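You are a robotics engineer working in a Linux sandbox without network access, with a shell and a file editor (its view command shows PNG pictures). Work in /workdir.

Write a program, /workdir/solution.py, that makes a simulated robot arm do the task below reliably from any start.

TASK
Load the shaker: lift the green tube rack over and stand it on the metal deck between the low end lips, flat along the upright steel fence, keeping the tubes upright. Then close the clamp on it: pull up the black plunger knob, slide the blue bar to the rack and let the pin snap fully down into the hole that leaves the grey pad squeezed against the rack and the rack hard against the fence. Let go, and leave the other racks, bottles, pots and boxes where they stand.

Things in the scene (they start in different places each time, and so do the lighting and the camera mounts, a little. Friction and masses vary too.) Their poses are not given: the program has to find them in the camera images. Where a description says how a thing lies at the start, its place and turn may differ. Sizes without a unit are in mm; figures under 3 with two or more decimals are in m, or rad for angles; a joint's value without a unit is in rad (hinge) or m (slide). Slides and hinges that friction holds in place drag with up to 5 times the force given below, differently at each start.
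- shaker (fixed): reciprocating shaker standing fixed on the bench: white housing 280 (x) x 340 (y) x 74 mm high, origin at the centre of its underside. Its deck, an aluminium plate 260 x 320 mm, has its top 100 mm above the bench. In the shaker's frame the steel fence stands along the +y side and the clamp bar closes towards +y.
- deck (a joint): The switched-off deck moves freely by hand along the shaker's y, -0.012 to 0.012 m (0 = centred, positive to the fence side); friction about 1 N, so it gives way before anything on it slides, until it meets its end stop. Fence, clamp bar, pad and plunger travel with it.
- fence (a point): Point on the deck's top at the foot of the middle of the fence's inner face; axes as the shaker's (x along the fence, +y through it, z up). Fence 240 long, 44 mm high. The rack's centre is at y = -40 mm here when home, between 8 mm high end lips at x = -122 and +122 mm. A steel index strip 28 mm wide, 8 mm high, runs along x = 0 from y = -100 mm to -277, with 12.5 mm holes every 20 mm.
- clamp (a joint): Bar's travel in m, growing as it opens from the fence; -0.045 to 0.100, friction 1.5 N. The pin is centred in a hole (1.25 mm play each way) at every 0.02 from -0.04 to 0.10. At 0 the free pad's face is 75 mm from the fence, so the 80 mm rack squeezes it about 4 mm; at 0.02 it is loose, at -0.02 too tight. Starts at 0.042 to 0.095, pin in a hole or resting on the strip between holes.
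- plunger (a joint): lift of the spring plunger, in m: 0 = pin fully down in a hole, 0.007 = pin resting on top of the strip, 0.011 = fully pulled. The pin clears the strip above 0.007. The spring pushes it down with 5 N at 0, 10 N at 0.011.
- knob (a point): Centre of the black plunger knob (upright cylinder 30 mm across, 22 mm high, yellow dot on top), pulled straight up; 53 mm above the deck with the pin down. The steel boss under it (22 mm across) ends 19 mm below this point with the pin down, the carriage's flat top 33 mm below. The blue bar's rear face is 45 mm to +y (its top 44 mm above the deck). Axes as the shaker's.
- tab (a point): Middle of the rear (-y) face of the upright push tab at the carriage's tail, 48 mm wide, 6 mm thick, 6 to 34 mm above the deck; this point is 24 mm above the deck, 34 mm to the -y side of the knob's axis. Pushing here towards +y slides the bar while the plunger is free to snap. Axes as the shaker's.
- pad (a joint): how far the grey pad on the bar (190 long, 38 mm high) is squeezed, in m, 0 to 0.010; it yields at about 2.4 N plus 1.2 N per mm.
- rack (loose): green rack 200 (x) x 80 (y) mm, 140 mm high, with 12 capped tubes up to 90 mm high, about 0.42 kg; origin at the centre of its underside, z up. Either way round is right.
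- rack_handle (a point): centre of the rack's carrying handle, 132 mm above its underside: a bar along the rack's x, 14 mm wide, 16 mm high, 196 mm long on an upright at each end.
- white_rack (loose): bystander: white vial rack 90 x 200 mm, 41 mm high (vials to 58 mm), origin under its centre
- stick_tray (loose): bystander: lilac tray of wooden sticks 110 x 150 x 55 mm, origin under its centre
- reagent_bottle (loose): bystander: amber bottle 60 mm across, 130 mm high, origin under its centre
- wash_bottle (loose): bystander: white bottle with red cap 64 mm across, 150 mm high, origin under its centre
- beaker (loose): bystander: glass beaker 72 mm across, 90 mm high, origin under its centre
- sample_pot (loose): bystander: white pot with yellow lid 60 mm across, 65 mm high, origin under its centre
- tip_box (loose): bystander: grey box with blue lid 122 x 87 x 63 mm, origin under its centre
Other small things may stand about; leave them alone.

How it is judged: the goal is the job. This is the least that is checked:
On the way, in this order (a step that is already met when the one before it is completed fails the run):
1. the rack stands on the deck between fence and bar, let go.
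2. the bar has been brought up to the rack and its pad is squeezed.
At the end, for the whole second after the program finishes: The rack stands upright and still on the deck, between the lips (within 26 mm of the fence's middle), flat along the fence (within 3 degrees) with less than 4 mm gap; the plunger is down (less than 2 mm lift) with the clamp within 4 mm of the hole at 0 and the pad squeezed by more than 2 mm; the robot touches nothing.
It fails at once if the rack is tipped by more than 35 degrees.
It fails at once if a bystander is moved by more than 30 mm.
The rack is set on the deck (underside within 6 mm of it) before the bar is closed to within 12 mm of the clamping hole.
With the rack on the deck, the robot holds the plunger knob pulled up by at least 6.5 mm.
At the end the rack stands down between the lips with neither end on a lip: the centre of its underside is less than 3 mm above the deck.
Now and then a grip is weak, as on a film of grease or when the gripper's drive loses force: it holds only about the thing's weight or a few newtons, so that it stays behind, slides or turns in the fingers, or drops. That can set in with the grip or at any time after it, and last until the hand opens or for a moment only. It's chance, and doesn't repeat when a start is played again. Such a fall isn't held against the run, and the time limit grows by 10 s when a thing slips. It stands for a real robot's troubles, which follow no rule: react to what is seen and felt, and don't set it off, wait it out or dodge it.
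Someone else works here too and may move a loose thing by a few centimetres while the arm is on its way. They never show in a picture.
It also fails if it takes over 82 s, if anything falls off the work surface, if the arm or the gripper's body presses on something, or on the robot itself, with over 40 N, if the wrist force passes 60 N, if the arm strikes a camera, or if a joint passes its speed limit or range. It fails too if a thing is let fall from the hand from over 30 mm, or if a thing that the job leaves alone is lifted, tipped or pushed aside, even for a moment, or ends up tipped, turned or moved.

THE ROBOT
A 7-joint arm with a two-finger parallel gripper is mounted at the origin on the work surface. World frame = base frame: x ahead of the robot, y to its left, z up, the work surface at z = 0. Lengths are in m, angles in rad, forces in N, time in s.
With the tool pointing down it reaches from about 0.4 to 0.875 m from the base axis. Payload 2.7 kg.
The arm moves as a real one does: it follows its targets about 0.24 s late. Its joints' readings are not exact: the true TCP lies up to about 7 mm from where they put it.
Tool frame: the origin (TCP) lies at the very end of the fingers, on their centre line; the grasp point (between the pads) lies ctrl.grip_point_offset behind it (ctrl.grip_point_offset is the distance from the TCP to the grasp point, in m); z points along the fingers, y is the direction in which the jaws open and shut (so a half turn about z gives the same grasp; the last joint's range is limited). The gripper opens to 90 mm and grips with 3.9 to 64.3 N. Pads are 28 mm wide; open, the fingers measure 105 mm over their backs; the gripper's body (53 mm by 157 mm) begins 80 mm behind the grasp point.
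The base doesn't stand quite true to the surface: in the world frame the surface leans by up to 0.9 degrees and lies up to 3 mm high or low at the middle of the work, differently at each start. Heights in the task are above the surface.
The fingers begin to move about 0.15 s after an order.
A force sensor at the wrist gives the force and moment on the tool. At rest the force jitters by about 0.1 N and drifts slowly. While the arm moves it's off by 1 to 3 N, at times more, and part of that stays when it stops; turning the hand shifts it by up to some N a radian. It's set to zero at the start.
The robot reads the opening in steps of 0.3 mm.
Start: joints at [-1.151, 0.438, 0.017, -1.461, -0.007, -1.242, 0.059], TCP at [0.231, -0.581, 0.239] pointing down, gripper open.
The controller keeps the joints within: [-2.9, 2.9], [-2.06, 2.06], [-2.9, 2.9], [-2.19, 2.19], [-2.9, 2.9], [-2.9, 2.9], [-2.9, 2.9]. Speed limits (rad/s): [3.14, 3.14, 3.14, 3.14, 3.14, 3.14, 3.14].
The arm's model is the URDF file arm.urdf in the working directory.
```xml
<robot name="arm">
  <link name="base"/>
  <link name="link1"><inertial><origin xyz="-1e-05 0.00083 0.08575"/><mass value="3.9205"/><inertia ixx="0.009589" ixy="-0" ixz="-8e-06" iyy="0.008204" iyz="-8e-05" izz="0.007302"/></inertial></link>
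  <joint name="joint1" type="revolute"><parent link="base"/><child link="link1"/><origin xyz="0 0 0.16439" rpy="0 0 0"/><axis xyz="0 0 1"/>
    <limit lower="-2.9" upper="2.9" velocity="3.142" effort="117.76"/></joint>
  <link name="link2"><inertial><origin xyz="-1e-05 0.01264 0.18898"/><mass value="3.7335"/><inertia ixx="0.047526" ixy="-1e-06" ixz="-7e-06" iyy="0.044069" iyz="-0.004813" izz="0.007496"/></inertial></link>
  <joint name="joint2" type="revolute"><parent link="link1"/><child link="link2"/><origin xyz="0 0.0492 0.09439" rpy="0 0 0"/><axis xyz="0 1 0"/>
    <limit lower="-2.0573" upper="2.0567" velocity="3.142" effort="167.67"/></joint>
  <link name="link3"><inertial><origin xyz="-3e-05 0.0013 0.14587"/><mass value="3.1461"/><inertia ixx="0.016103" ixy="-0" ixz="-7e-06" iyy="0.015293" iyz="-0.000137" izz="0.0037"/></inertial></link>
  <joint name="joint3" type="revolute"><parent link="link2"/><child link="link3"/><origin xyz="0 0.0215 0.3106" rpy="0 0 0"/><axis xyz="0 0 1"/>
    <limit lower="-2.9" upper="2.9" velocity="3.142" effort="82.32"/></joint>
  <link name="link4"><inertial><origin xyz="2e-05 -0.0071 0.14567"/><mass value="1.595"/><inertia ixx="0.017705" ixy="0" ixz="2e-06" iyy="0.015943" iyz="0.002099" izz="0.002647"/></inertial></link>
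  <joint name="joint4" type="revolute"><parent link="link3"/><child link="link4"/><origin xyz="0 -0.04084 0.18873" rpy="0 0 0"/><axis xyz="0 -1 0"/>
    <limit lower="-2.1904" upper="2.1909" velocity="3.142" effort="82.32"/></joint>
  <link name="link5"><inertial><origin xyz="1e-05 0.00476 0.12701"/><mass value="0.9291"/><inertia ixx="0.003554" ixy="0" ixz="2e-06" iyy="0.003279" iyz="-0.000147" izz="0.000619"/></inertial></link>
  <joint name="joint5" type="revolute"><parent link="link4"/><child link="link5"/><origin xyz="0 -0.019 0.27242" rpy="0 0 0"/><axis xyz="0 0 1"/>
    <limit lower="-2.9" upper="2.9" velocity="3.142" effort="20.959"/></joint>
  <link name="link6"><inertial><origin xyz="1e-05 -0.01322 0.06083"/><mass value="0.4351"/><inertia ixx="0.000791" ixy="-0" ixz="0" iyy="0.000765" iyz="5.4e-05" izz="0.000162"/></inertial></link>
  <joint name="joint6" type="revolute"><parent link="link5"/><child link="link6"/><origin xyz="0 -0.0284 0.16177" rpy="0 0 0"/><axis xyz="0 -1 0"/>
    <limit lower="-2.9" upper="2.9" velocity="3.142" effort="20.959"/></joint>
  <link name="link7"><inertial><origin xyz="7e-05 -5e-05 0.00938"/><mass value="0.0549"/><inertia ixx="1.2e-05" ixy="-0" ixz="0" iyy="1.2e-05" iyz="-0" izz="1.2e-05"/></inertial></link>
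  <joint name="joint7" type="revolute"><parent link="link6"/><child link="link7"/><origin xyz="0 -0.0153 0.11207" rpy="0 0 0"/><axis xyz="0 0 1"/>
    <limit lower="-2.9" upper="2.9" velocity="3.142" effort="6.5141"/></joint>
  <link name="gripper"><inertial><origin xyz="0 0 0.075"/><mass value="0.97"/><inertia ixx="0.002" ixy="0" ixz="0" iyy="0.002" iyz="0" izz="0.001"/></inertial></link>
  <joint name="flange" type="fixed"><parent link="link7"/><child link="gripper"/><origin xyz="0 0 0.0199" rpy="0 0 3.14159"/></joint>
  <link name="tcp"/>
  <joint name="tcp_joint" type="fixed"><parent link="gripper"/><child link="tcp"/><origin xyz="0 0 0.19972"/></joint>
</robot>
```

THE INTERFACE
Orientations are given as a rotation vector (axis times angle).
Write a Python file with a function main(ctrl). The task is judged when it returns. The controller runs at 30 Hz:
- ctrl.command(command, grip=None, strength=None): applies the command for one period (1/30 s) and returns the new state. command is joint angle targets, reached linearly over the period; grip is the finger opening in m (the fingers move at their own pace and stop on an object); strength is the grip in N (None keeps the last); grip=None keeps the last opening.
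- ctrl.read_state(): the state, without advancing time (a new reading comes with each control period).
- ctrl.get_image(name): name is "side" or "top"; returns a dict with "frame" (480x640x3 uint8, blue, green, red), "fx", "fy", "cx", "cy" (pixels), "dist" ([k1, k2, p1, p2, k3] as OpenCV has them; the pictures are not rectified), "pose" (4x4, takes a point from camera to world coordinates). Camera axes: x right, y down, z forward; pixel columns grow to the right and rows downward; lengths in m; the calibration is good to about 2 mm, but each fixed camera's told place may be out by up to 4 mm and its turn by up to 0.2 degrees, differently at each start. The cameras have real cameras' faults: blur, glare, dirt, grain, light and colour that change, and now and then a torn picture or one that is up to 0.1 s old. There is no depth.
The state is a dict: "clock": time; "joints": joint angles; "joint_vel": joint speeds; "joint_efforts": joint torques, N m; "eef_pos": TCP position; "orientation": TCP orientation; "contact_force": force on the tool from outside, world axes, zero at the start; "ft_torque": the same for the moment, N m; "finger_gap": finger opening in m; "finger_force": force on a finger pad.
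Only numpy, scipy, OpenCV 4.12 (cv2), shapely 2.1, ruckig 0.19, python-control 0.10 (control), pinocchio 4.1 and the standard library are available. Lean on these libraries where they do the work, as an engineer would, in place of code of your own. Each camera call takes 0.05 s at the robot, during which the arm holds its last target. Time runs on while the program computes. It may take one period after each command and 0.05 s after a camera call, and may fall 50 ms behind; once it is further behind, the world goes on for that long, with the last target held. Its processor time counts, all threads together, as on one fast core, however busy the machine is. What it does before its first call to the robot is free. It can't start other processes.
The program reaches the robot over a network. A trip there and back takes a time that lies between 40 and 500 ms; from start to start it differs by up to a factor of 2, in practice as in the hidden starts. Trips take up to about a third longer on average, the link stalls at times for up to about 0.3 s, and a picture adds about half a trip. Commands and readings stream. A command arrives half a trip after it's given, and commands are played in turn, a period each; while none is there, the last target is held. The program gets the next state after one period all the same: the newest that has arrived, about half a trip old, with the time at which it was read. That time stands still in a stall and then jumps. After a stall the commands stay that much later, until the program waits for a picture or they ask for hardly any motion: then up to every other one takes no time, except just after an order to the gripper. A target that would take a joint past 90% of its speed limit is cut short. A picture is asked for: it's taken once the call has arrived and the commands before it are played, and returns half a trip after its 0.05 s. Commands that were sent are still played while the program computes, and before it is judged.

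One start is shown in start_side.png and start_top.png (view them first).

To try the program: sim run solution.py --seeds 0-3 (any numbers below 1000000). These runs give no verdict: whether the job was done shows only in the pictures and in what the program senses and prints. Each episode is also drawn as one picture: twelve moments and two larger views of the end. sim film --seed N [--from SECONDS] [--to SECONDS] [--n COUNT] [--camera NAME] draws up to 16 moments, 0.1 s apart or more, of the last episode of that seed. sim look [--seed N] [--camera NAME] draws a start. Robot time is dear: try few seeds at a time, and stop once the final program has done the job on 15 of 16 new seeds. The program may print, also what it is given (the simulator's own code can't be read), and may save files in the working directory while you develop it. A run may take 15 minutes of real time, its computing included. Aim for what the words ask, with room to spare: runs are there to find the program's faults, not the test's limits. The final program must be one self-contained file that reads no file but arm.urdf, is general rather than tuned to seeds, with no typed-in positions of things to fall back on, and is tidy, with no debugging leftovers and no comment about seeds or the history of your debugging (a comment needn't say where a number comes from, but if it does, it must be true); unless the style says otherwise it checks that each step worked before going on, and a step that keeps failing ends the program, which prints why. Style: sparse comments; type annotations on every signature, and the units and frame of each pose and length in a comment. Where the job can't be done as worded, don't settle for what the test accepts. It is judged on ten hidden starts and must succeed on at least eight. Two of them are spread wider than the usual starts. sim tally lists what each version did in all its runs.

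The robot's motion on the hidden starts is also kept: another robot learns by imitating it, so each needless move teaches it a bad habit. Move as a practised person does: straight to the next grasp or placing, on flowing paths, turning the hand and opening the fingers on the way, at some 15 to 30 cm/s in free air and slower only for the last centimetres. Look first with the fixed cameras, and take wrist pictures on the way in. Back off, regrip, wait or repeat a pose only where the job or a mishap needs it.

```bash
cd /workdir; ls -la; sim --help; cat arm.urdf | head -5; nproc; python -V
```

View /workdir/start_side.png

View /workdir/start_top.png

```text
total 680
drwxr-xr-x  3 agent agent   4096 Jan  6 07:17 .
drwxr-xr-x 23 root  root    4096 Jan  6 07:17 ..
-rw-r--r--  1 agent agent   3460 Jan  1  1970 arm.urdf
drwxr-xr-x  2 agent agent   4096 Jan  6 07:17 pics
-rw-r--r--  1 agent agent 367901 Jan  1  1970 start_side.png
-rw-r--r--  1 agent agent 308173 Jan  1  1970 start_top.png
usage: sim [-h] {run,look,film,tally} ...

positional arguments:
  {run,look,film,tally}

options:
  -h, --help            show this help message and exit
<robot name="arm">
  <link name="base"/>
  <link name="link1"><inertial><origin xyz="-1e-05 0.00083 0.08575"/><mass value="3.9205"/><inertia ixx="0.009589" ixy="-0" ixz="-8e-06" iyy="0.008204" iyz="-8e-05" izz="0.007302"/></inertial></link>
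  <joint name="joint1" type="revolute"><parent link="base"/><child link="link1"/><origin xyz="0 0 0.16439" rpy="0 0 0"/><axis xyz="0 0 1"/>
    <limit lower="-2.9" upper="2.9" velocity="3.142" effort="117.76"/></joint>
4
Python 3.13.15
```

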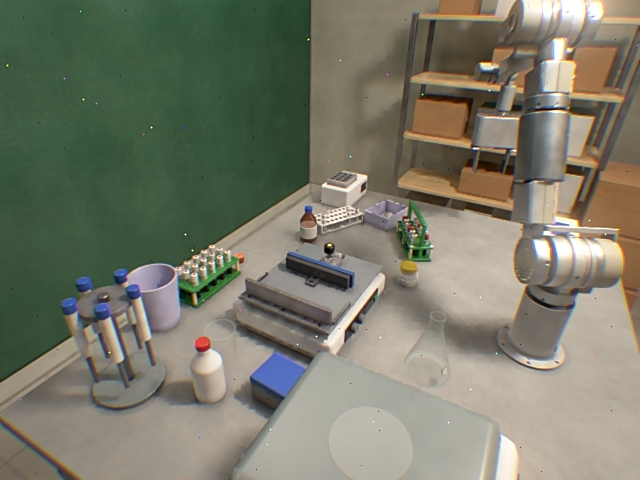

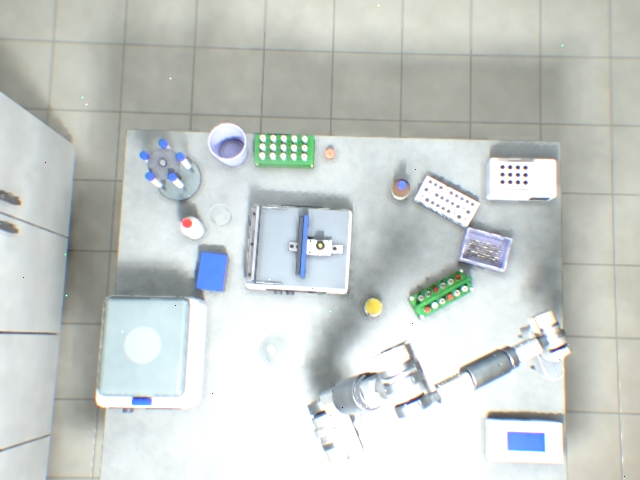

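```bash
cd /workdir; for c in run look film tally; do sim $c --help; done; ls pics; sim tally; for s in 0 1 2 3; do sim look --seed $s; done; ls pics; pip list 2>/dev/null
```

```text
usage: sim run [-h] [--seeds SEEDS] [--film] program

positional arguments:
  program

options:
  -h, --help     show this help message and exit
  --seeds SEEDS
  --film
usage: sim look [-h] [--seed SEED] [--camera CAMERA]

options:
  -h, --help       show this help message and exit
  --seed SEED
  --camera CAMERA
usage: sim film [-h] [--seed SEED] [--from START] [--to STOP] [--n N]
                [--camera CAMERA]

options:
  -h, --help       show this help message and exit
  --seed SEED
  --from START
  --to STOP
  --n N
  --camera CAMERA
usage: sim tally [-h] [program]

positional arguments:
  program

options:
  -h, --help  show this help message and exit
no runs yet
picture: /workdir/pics/look_1.png
picture: /workdir/pics/look_2.png
picture: /workdir/pics/look_3.png
picture: /workdir/pics/look_4.png
look_1.png
look_2.png
look_3.png
look_4.png
```

View /workdir/pics/look_1.png

View /workdir/pics/look_2.png

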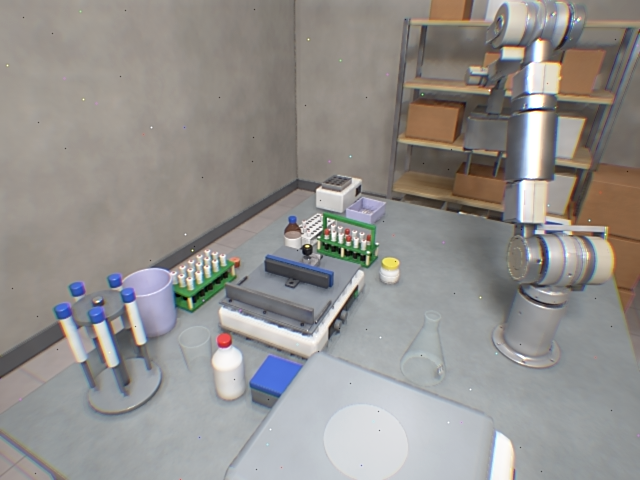

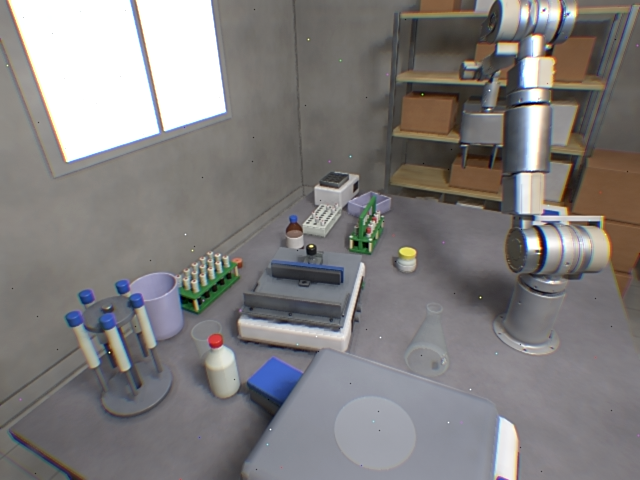

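```bash
mkdir -p /workdir/dev/cap; cd /workdir; cat > dev/capture.py <<'E'
import pickle, time, numpy as np, os
def main(ctrl):
    s=ctrl.read_state()
    out={'state':s,'top':[],'side':[],'off':ctrl.grip_point_offset}
    for i in range(3):
        for n in ('top','side'):
            out[n].append(ctrl.get_image(n))
            print(n,ctrl.read_state()['clock'])
    print(s, ctrl.grip_point_offset, [a for a in dir(ctrl) if a[0]!='_'])
    for n in ('top','side'):
        print({k:v for k,v in out[n][0].items() if k!='frame'})
    pickle.dump(out,open('/workdir/dev/cap/%d.pkl'%(time.time()*1000),'wb'))
E
time sim run dev/capture.py --seeds 0-1; ls -la dev/cap pics
```

```text
seed 0: ran (2.9 s)
  peaks (forces smoothed over 0.04 s; joint_speed as a share of its limit): {'wrist_N': 0.02, 'joint_speed': 0.0}
  printed:
    top 0.175
    side 0.4583
    top 0.7167
    side 0.9667
    top 1.275
    side 1.5167
    {'clock': 0.0, 'joints': array([-1.1508961 ,  0.43928711,  0.0165641 , -1.46224398, -0.00727268,
           -1.24179732,  0.05850238]), 'joint_vel': array([-0.00372577, -0.00149897, -0.00263128, -0.00084974,  0.00190176,
            0.0053812 ,  0.00049393]), 'joint_efforts': array([-1.41459719e-01, -2.84487901e+01, -1.07627089e+00,  1.53317709e+01,
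           -5.47226843e-01, -1.95579070e-02,  1.80153703e-02]), 'eef_pos': array([ 0.23100867, -0.58030228,  0.23761002]), 'orientation': array([-2.59907520e+00,  1.76298838e+00,  2.12535399e-03]), 'contact_force': array([0., 0., 0.]), 'ft_torque': array([-0.00231423, -0.00149693, -0.00348097]), 'finger_force': 0.0, 'finger_gap': 0.08967599999999999} 0.0115 ['Unreachable', 'command', 'get_image', 'grip_point_offset', 'read_state']
    {'fx': 760.6, 'fy': 760.6, 'cx': 347.9, 'cy': 228.9, 'dist': array([0.0874, 0.    , 0.    , 0.    , 0.    ]), 'pose': array([[-0.00590284, -0.98962456,  0.14355618,  0.24332486],
           [-0.99994778,  0.00703914,  0.00740882, -0.05460756],
           [-0.00834246, -0.14350495, -0.98961444,  2.54540116],
           [ 0.        ,  0.        ,  0.        ,  1.        ]])}
    {'fx': 392.82, 'fy': 392.22, 'cx': 321.86, 'cy': 243.25, 'dist': array([-0.05363,  0.0599 ,  0.00045,  0.00134, -0.0205 ]), 'pose': array([[-0.89050319, -0.23553047,  0.38926785,  0.13258417],
           [-0.45481879,  0.43827126, -0.77527942,  0.88929426],
           [ 0.01199701, -0.86743513, -0.49740564,  0.71049621],
           [ 0.        ,  0.        ,  0.        ,  1.        ]])}
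seed 1: ran (3.04 s)
  peaks (forces smoothed over 0.04 s; joint_speed as a share of its limit): {'wrist_N': 0.02, 'joint_speed': 0.0}
  printed:
    top 0.2
    side 0.5167
    top 0.7833
    side 1.1
    top 1.3667
    side 1.6417
    {'clock': 0.0, 'joints': array([-1.15091441,  0.4392588 ,  0.01655121, -1.4622548 , -0.0072799 ,
           -1.24179147,  0.05849933]), 'joint_vel': array([-0.00305836, -0.00027743,  0.00378195,  0.00309355,  0.00217942,
            0.00281559,  0.00163147]), 'joint_efforts': array([ 3.07501587e-01, -3.66259764e+01, -8.80558122e-01,  1.13974240e+01,
           -4.97783918e-01, -1.89440010e-02,  1.77748037e-02]), 'eef_pos': array([ 0.23098777, -0.5803072 ,  0.23762407]), 'orientation': array([-2.59907251e+00,  1.76303308e+00,  2.10426578e-03]), 'contact_force': array([0., 0., 0.]), 'ft_torque': array([ 0.00343505, -0.00785925,  0.00232524]), 'finger_force': 0.0, 'finger_gap': 0.08967599999999999} 0.0115 ['Unreachable', 'command', 'get_image', 'grip_point_offset', 'read_state']
    {'fx': 760.6, 'fy': 760.6, 'cx': 347.9, 'cy': 228.9, 'dist': array([0.0874, 0.    , 0.    , 0.    , 0.    ]), 'pose': array([[-2.01055946e-02, -9.90646101e-01,  1.34966916e-01,
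             2.59531504e-01],
           [-9.99791135e-01,  2.04166289e-02,  9.20659849e-04,
            -2.14275559e-02],
           [-3.66761753e-03, -1.34920216e-01, -9.90849678e-01,
             2.56959582e+00],
           [ 0.00000000e+00,  0.00000000e+00,  0.00000000e+00,
             1.00000000e+00]])}
    {'fx': 392.82, 'fy': 392.22, 'cx': 321.86, 'cy': 243.25, 'dist': array([-0.05363,  0.0599 ,  0.00045,  0.00134, -0.0205 ]), 'pose': array([[-0.90101402, -0.21176581,  0.37858813,  0.14081486],
           [-0.43371155,  0.45636705, -0.77693205,  0.91031938],
           [-0.0082475 , -0.86422472, -0.50303839,  0.71893704],
           [ 0.        ,  0.        ,  0.        ,  1.        ]])}
2 run
dev/cap:
total 10816
drwxr-xr-x 2 agent agent    4096 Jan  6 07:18 .
drwxr-xr-x 3 agent agent    4096 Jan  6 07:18 ..
-rw-r--r-- 1 agent agent 5532452 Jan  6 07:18 1799219925573.pkl
-rw-r--r-- 1 agent agent 5532452 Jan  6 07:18 1799219925913.pkl

pics:
total 1432
drwxr-xr-x 2 agent agent   4096 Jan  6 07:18 .
drwxr-xr-x 4 agent agent   4096 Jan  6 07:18 ..
-rw-r--r-- 1 agent agent 353693 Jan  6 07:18 look_1.png
-rw-r--r-- 1 agent agent 338053 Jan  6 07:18 look_2.png
-rw-r--r-- 1 agent agent 361259 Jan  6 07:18 look_3.png
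-rw-r--r-- 1 agent agent 395284 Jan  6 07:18 look_4.png

real	0m9.234s
user	0m0.024s
sys	0m0.012s
```

```bash
cd /workdir; sim run dev/capture.py --seeds 2-15 | grep -E "seed|side 1|side 2"; cd dev/cap; i=0; for f in $(ls); do mv $f s$(printf %02d $i).pkl; i=$((i+1)); done; ls; cd /workdir; python - <<'E'
import pickle,cv2,numpy as np
T=[];S=[]
for i in range(16):
    d=pickle.load(open(f'dev/cap/s{i:02d}.pkl','rb'))
    print(i,d['top'][0]['pose'][:3,3],d['side'][0]['pose'][:3,3])
    T.append(d['top'][0]['frame'][110:390,170:590]);S.append(d['side'][0]['frame'][140:400,150:490])
cv2.imwrite('dev/tops.png',np.vstack([np.hstack(T[i*4:i*4+4]) for i in range(4)]))
cv2.imwrite('dev/sides.png',np.vstack([np.hstack(S[i*4:i*4+4]) for i in range(4)]))
E
```

View /workdir/dev/tops.png

View /workdir/dev/sides.png

```text
seed 2: ran (2.63 s)
    side 1.2667
seed 3: ran (2.71 s)
    side 1.3583
seed 4: ran (3.11 s)
    side 1.0583
    side 1.725
seed 5: ran (2.64 s)
    side 1.3
seed 6: ran (2.8 s)
    side 1.4417
seed 7: ran (2.84 s)
    side 1.475
seed 8: ran (2.48 s)
    side 1.125
seed 9: ran (2.94 s)
    side 1.0333
    side 1.5667
seed 10: ran (3.03 s)
    side 1.1
    side 1.6583
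seed 11: ran (3.0 s)
    side 1.0
    side 1.625
seed 12: ran (3.03 s)
    side 1.0917
    side 1.6583
seed 13: ran (2.43 s)
    side 1.0833
seed 14: ran (2.45 s)
    side 1.1
seed 15: ran (2.92 s)
    side 1.025
    side 1.525
s00.pkl
s01.pkl
s02.pkl
s03.pkl
s04.pkl
s05.pkl
s06.pkl
s07.pkl
s08.pkl
s09.pkl
s10.pkl
s11.pkl
s12.pkl
s13.pkl
s14.pkl
s15.pkl
0 [ 0.2595315  -0.02142756  2.56959582] [0.14081486 0.91031938 0.71893704]
1 [ 0.24332486 -0.05460756  2.54540116] [0.13258417 0.88929426 0.71049621]
2 [ 0.21234394 -0.03363523  2.5621512 ] [0.10161594 0.91412207 0.69432801]
3 [ 0.2305247  -0.03235359  2.56704478] [0.12568696 0.90473518 0.74352621]
4 [ 0.23725465 -0.04399812  2.55598574] [0.11624201 0.89728481 0.72977489]
5 [ 0.25094196 -0.02954568  2.57578517] [0.15409085 0.88521256 0.73313753]
6 [ 0.29195861 -0.04421868  2.56344045] [0.14104092 0.89200764 0.72135042]
7 [ 0.20702902 -0.06294004  2.54746019] [0.10936634 0.88100027 0.72840604]
8 [ 0.27195414 -0.01027264  2.56105577] [0.15141045 0.89887395 0.73812982]
9 [ 0.26161618 -0.01092583  2.57178312] [0.15317396 0.91495323 0.72201965]
10 [ 0.28952403 -0.0460711   2.57994472] [0.15722078 0.90809052 0.74899477]
11 [ 0.21963838 -0.01832496  2.57036801] [0.13415836 0.89691707 0.7305448 ]
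12 [2.22031850e-01 1.85783149e-03 2.55612783e+00] [0.10894589 0.91804558 0.72070775]
13 [ 0.28332741 -0.03698665  2.57333457] [0.12532402 0.89866691 0.73668818]
14 [ 0.2403112  -0.0107203   2.55944259] [0.11896768 0.8959504  0.70934654]
15 [ 0.22601621 -0.04819863  2.56568425] [0.12536494 0.89725188 0.73664496]
```

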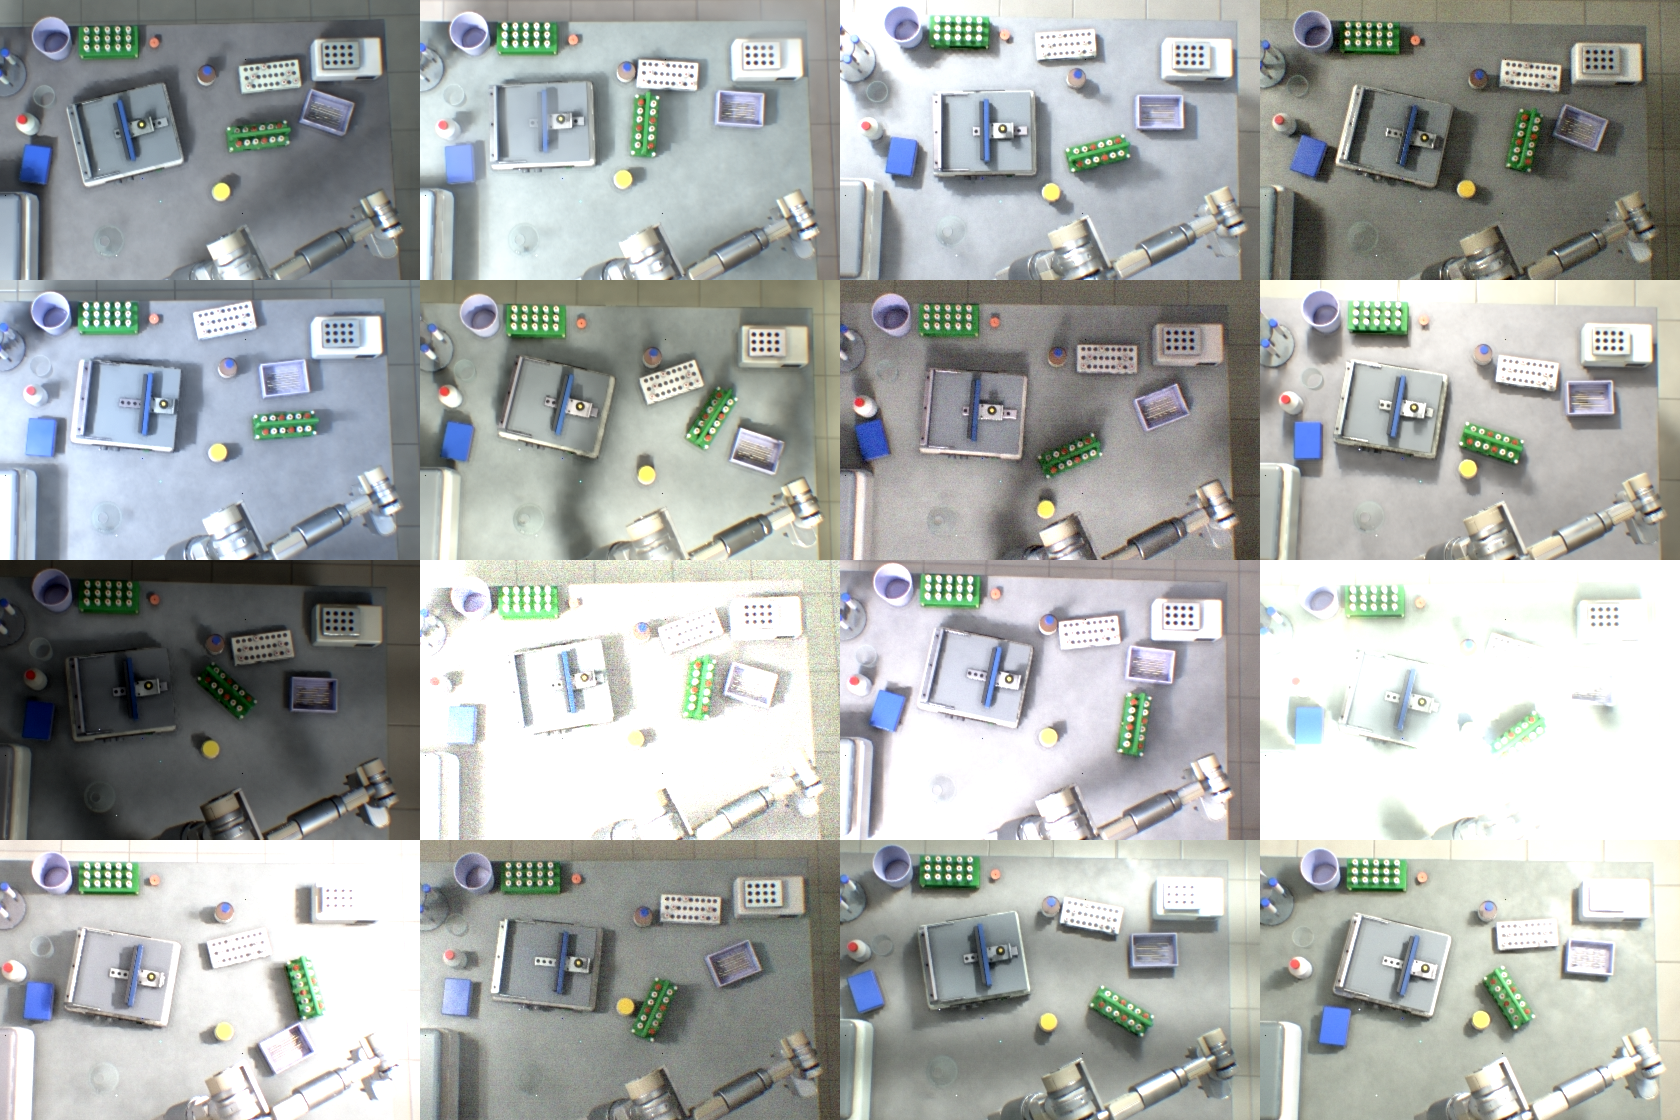

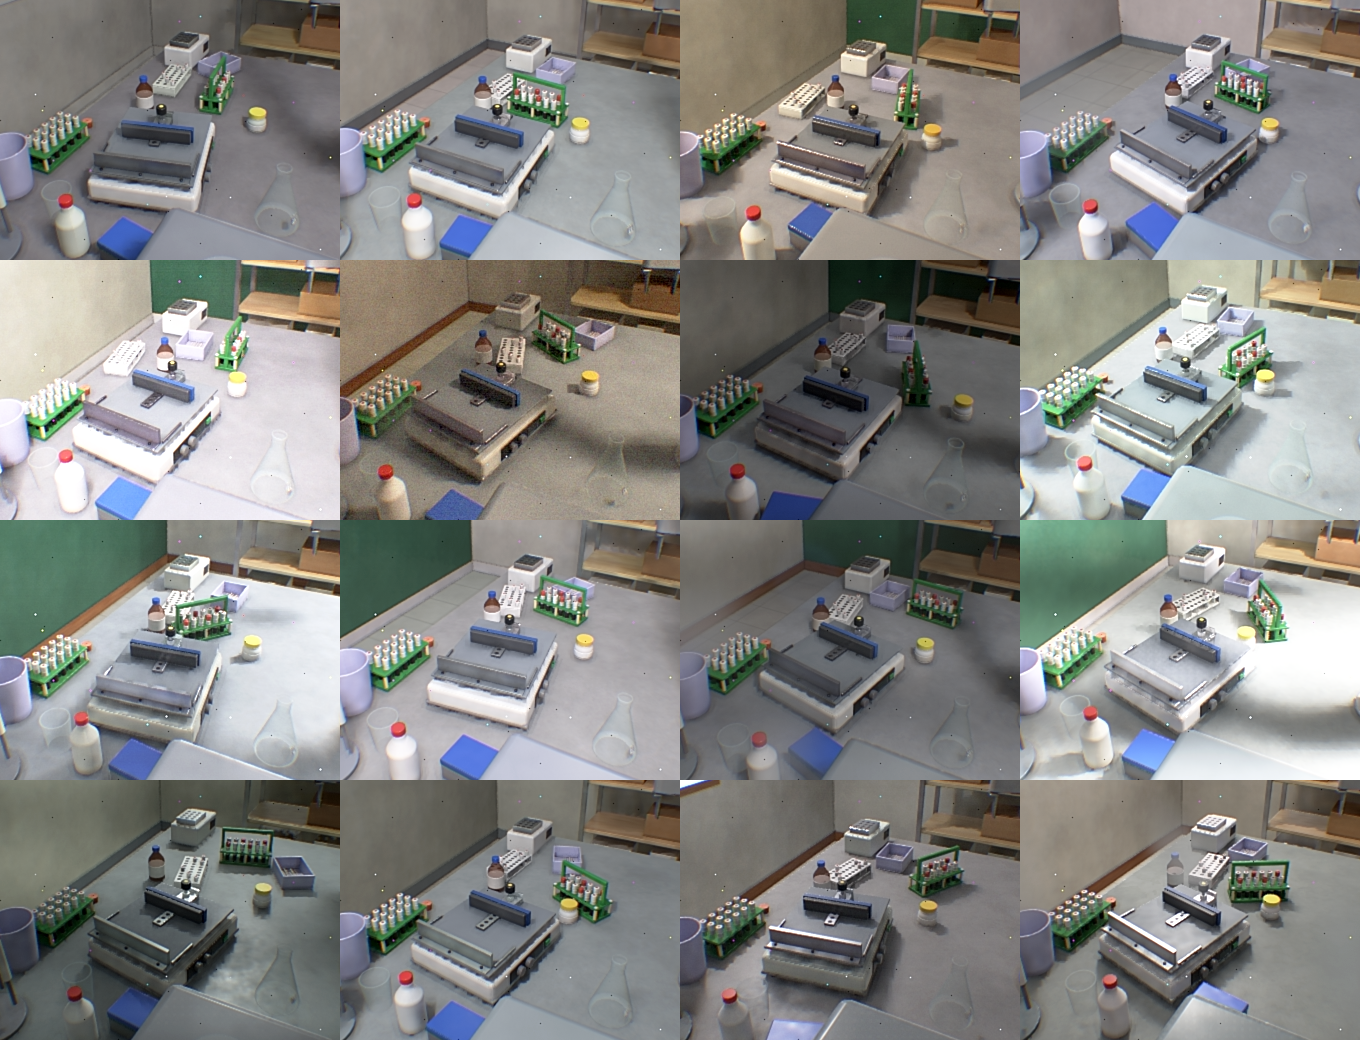

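```bash
cd /workdir; cat > dev/common.py <<'E'
import pickle,cv2,numpy as np
def load(i): return pickle.load(open(f'/workdir/dev/cap/s{i:02d}.pkl','rb'))
E
python - <<'E'
import sys; sys.path.insert(0,'dev')
from common import *
for i in (1,7):
    d=load(i)
    t=np.mean([f['frame'] for f in d['top']],0).astype(np.uint8)[165:315,225:455]
    s=np.mean([f['frame'] for f in d['side']],0).astype(np.uint8)[195:365,205:435]
    cv2.imwrite(f'dev/z{i}.png',cv2.resize(np.vstack([t,s]),None,fx=6,fy=6,interpolation=cv2.INTER_CUBIC))
E
```

View /workdir/dev/z1.png

View /workdir/dev/z7.png

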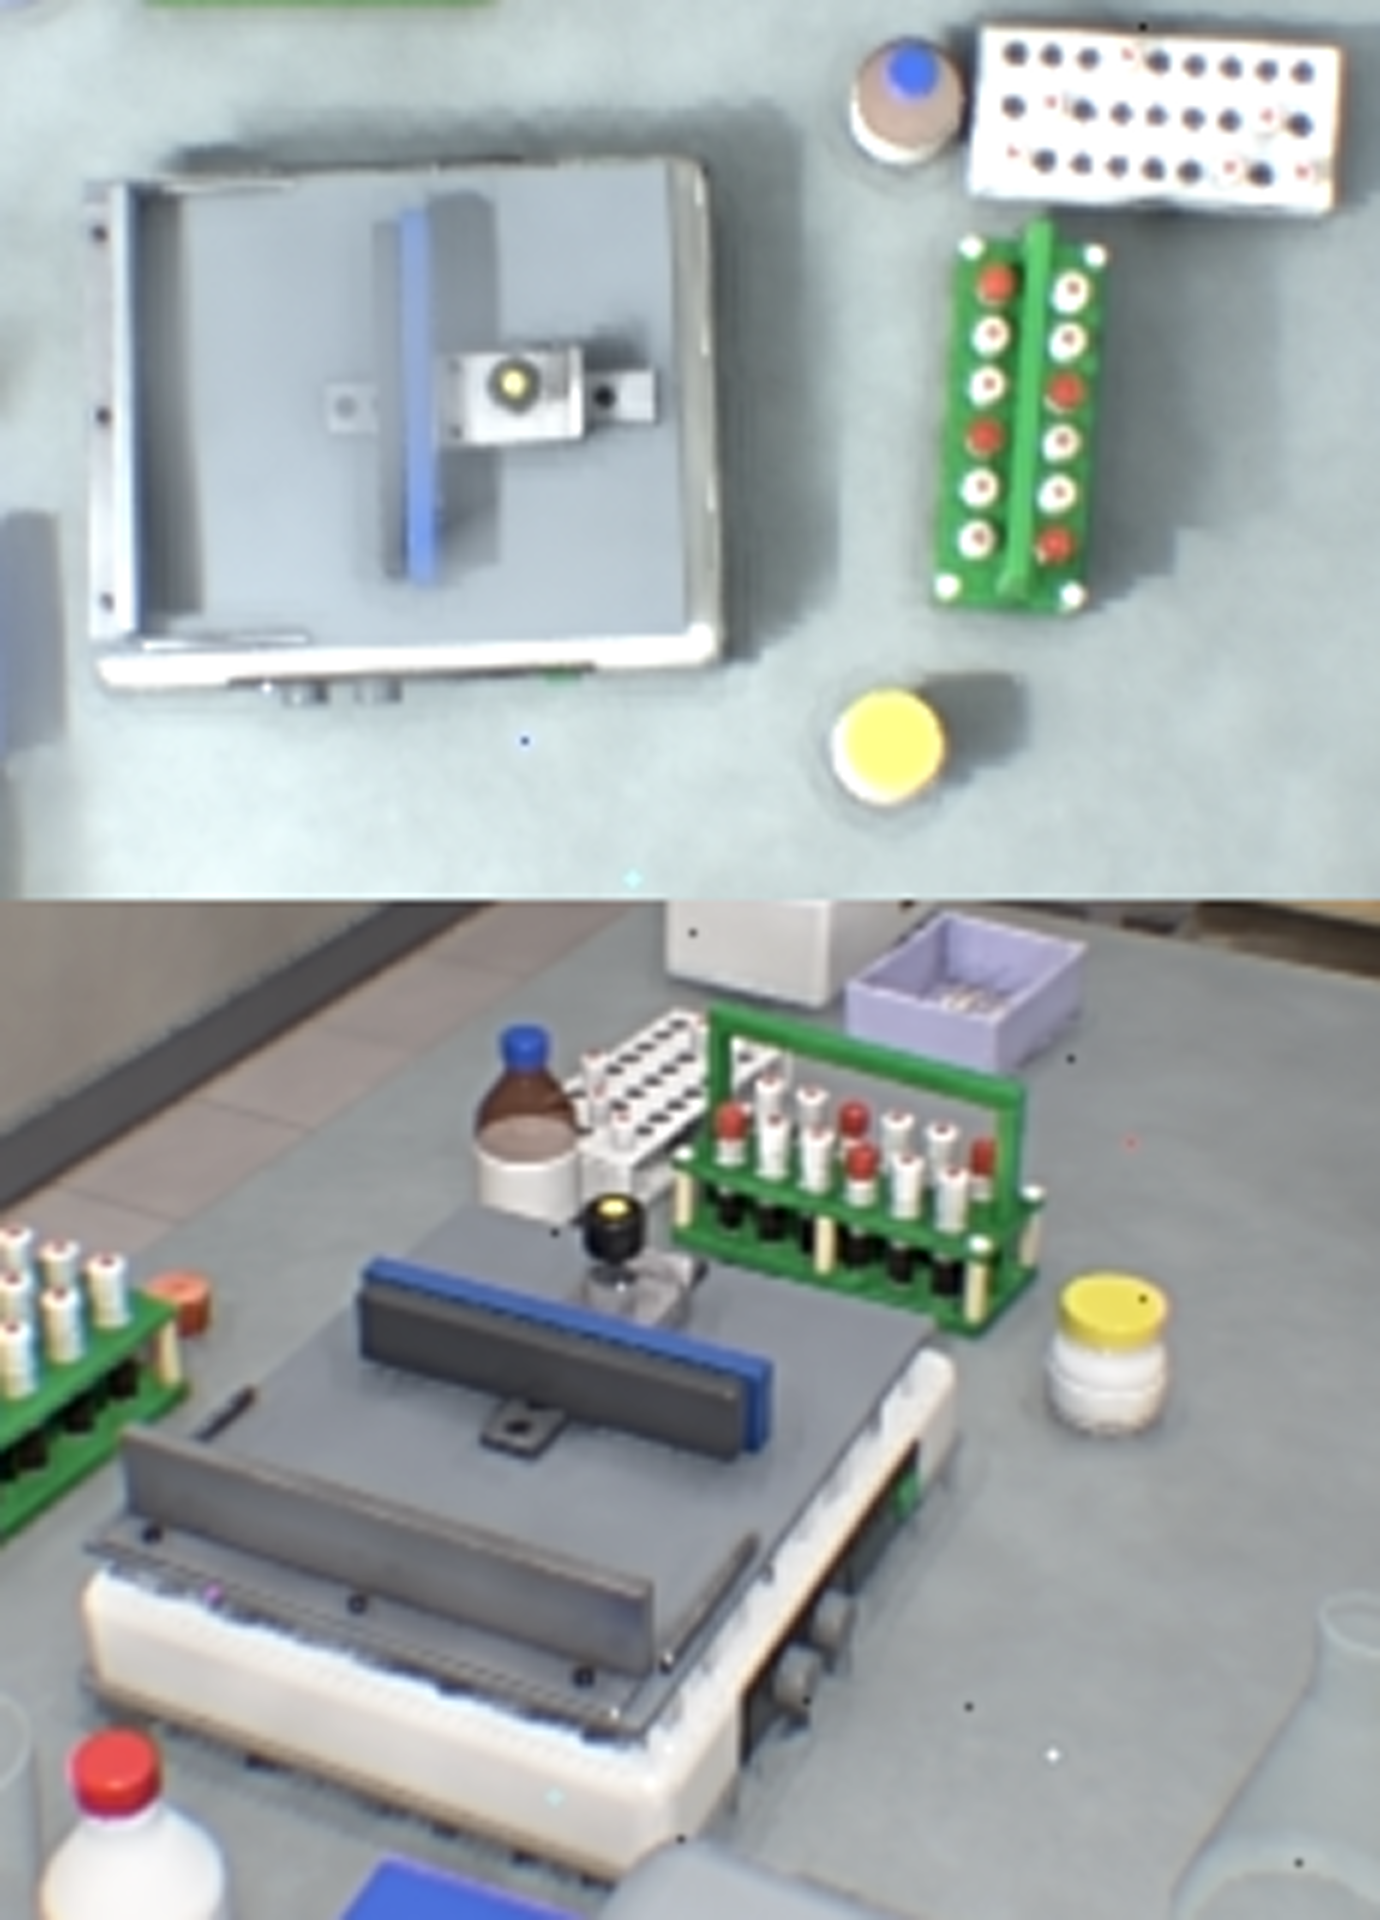

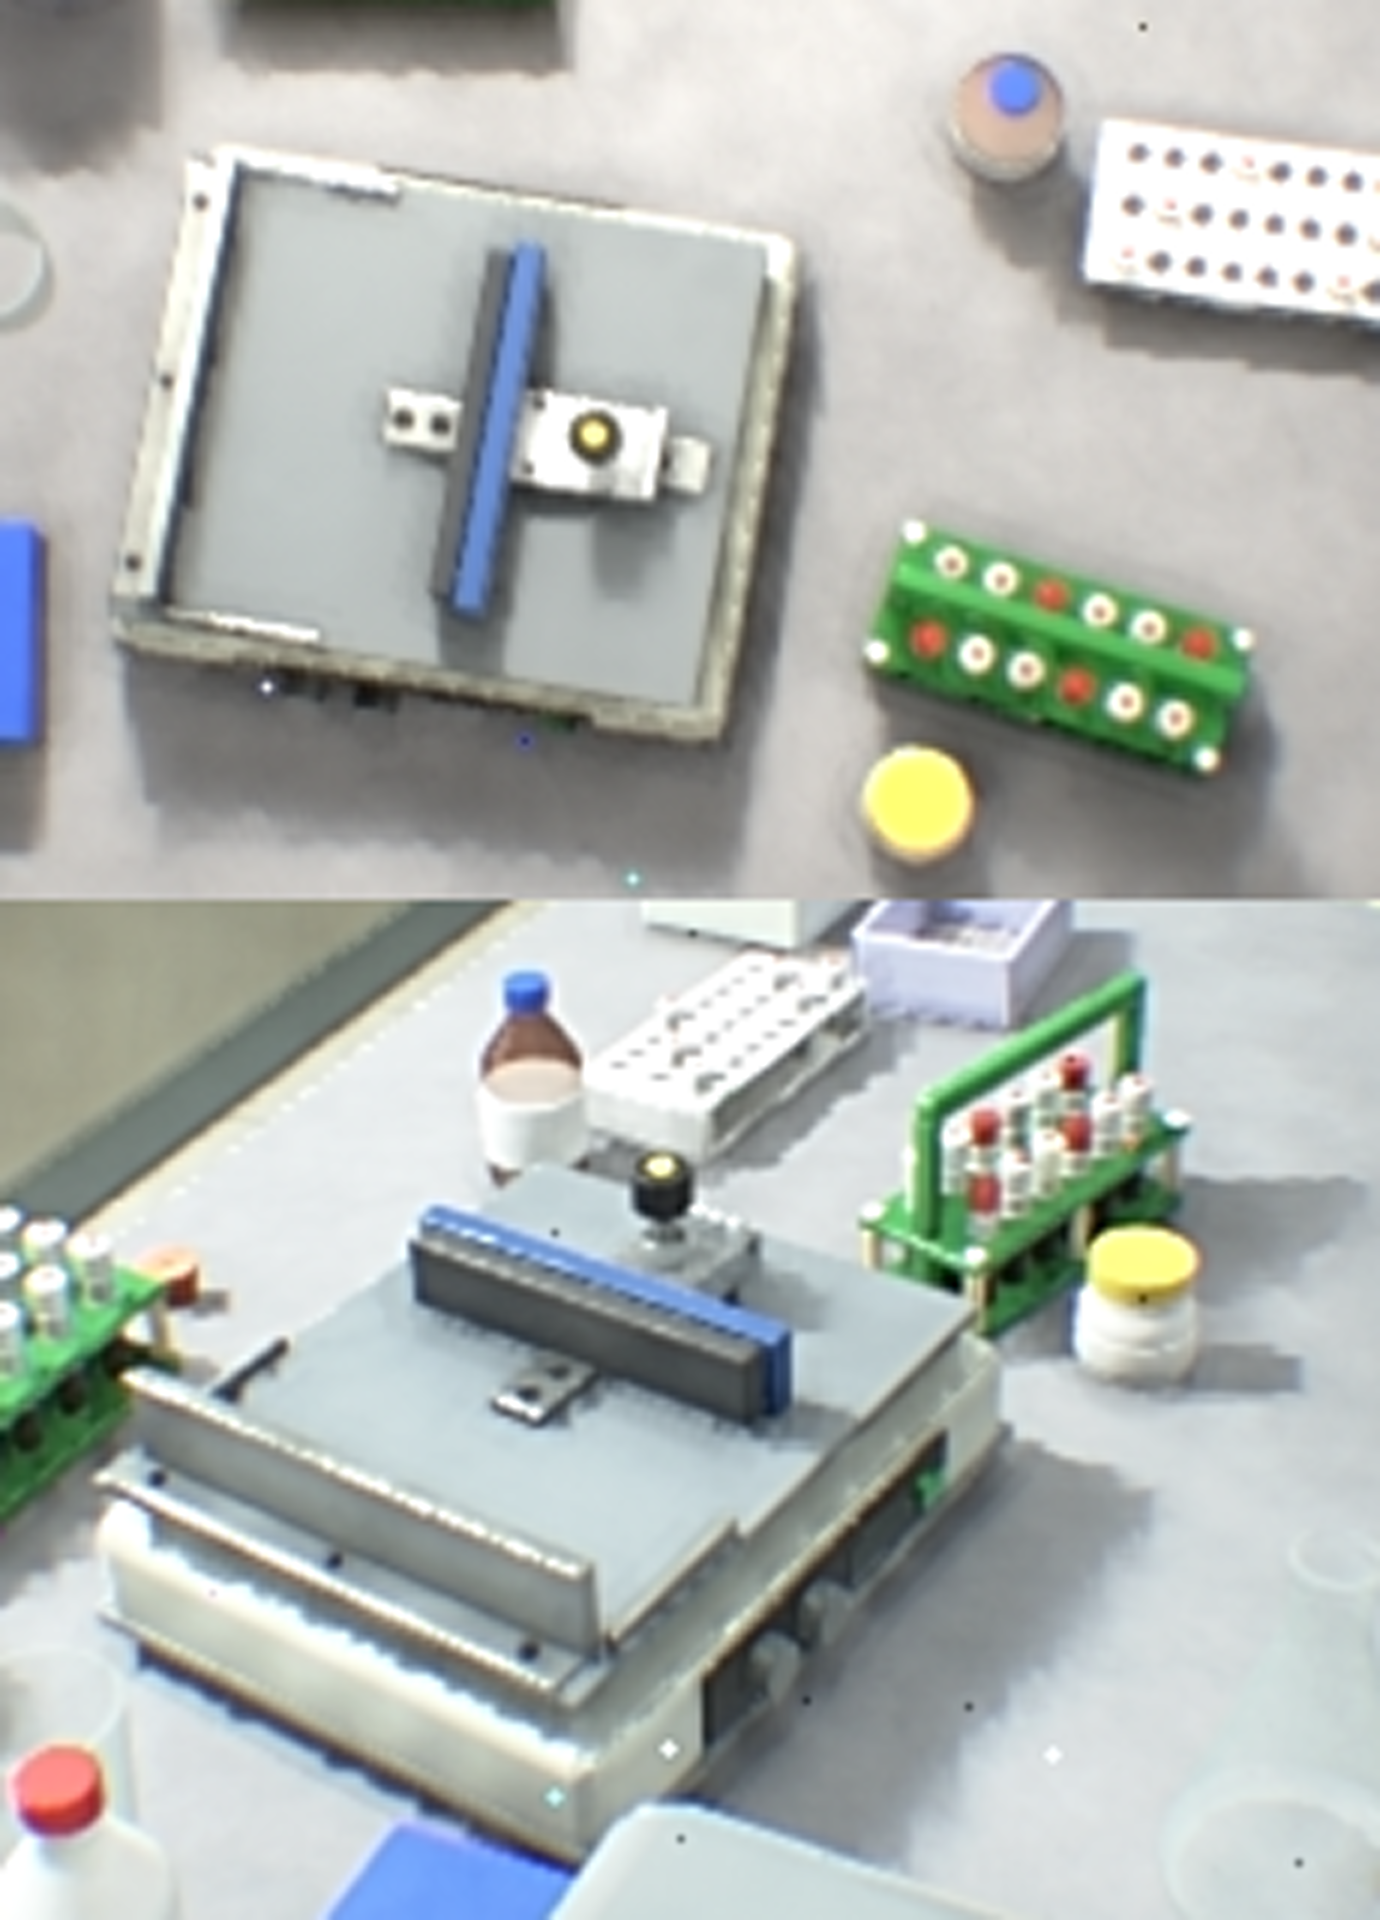

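```bash
cd /workdir; cat >> dev/common.py <<'E'
def proj(im,P):
    T=im['pose'];c=(P-T[:3,3])@T[:3,:3];x=c[...,0]/c[...,2];y=c[...,1]/c[...,2]
    k1,k2,p1,p2,k3=im['dist'];r=x*x+y*y;f=1+r*(k1+r*(k2+r*k3))
    return np.stack([im['fx']*(x*f+2*p1*x*y+p2*(r+2*x*x))+im['cx'],im['fy']*(y*f+p1*(r+2*y*y)+2*p2*x*y)+im['cy']],-1)
def rect(im,c,yaw,z,xs,ys,fr=None):
    X,Y=np.meshgrid(xs,ys,indexing='ij');C,S=np.cos(yaw),np.sin(yaw)
    P=np.stack([c[0]+C*X-S*Y,c[1]+S*X+C*Y,X*0+z],-1);uv=proj(im,P).astype(np.float32)
    return cv2.remap(im['frame'] if fr is None else fr,uv[...,0],uv[...,1],cv2.INTER_CUBIC)
E
cat > dev/avg.py <<'E'
from common import *
xs=np.arange(.2,1.,.002);ys=np.arange(-.7,.5,.002)
A=[];B=[]
for i in range(16):
    d=load(i);im=d['top'][0];fr=np.mean([f['frame'] for f in d['top']],0).astype(np.float32)
    for z,kind in((.144,'b'),(.06,'g')):
        r=cv2.GaussianBlur(rect(im,(0,0),0,z,xs,ys,fr),(0,0),1);b,g,rr=r.transpose(2,0,1)
        f=(b-(g+rr)/2)/(b+30) if kind=='b' else (g-(b+rr)/2)/(g+30)
        f=f-np.median(f);m=(f>.35*np.percentile(f,99.7)).astype(np.uint8)
        if kind=='g': m=cv2.morphologyEx(m,cv2.MORPH_CLOSE,np.ones((9,9)))
        for c in cv2.findContours(m,0,1)[0]:
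            (u,v),(w,h),a=cv2.minAreaRect(c)
            if w<h:w,h,a=h,w,a+90
            x,y=xs[0]+v*.002,ys[0]+u*.002;yaw=(np.radians(90-a)+np.pi/2)%np.pi-np.pi/2
            if kind=='b' and 85<w<115 and h<16:
                print(i,'bar',round(x,3),round(y,3),round(np.degrees(yaw),1),round(w*2),round(h*2))
                if i not in(9,11):A.append(rect(im,(x,y),yaw,z,np.arange(-.17,.17,.0005),np.arange(-.2,.25,.0005),fr))
            if kind=='g' and w>70:
                print(i,'   green',round(x,3),round(y,3),round(np.degrees(yaw),1),round(w*2),round(h*2))
                if y<0 and i not in(9,11):B.append(rect(im,(x,y),yaw,z,np.arange(-.17,.17,.0005),np.arange(-.08,.08,.0005),fr))
cv2.imwrite('avg.png',np.vstack([np.hstack([np.mean(A,0),np.mean(B,0)]),np.hstack([A[7],B[7]])]))
E
cd dev; python avg.py
```

View /workdir/dev/avg.png

```text
0 bar 0.56 0.148 13.0 206 26
0    green 0.868 0.21 -90.0 208 116
0    green 0.54 -0.286 -84.7 218 89
1 bar 0.588 0.133 1.3 204 27
1    green 0.878 0.202 -90.0 208 112
1    green 0.587 -0.19 -4.9 219 86
2 bar 0.532 0.088 2.6 205 25
2    green 0.873 0.194 -89.4 208 116
2    green 0.475 -0.281 -74.2 215 87
3 bar 0.543 0.058 -11.5 206 27
3    green 0.883 0.199 -90.0 210 114
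3    green 0.548 -0.324 -12.7 219 91
4 bar 0.569 0.064 -6.0 208 31
4    green 0.873 0.199 -90.0 210 114
4    green 0.502 -0.387 -86.4 221 87
5 bar 0.576 0.089 -12.4 205 24
5    green 0.869 0.195 -90.0 206 118
5    green 0.554 -0.399 -32.0 226 85
6 bar 0.563 0.092 -3.5 203 25
6    green 0.873 0.194 -90.0 204 118
6    green 0.426 -0.217 -66.5 213 85
7 bar 0.562 0.112 -7.8 203 24
7    green 0.873 0.196 -90.0 204 114
7    green 0.46 -0.193 73.7 206 88
8 bar 0.555 0.104 8.1 204 24
8    green 0.874 0.197 -90.0 206 116
8    green 0.568 -0.2 49.3 208 89
9 bar 0.593 0.065 7.7 204 31
9    green 0.88 0.199 -90.0 210 116
9    green 0.578 -0.366 -10.2 221 90
10 bar 0.578 0.042 -10.3 208 28
10    green 0.874 0.2 89.2 209 115
10    green 0.444 -0.424 -8.1 214 89
11 bar 0.52 0.088 -12.9 207 25
11    green 0.861 0.199 -89.4 210 119
11    green 0.407 -0.275 -55.5 207 81
12 bar 0.538 0.106 -9.3 203 21
12    green 0.876 0.204 -90.0 208 112
12    green 0.512 -0.447 14.8 204 90
13 bar 0.581 0.089 -7.4 208 29
13    green 0.879 0.199 -90.0 210 114
13    green 0.435 -0.209 -25.8 212 89
14 bar 0.582 0.073 10.2 207 28
14    green 0.869 0.203 -90.0 206 114
14    green 0.412 -0.379 60.4 212 89
15 bar 0.552 0.08 -12.8 203 25
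15    green 0.87 0.204 -90.0 208 112
15    green 0.462 -0.241 32.5 205 89
[ WARN:0@7.920] global loadsave.cpp:1063 imwrite_ Unsupported depth image for selected encoder is fallbacked to CV_8U.
```

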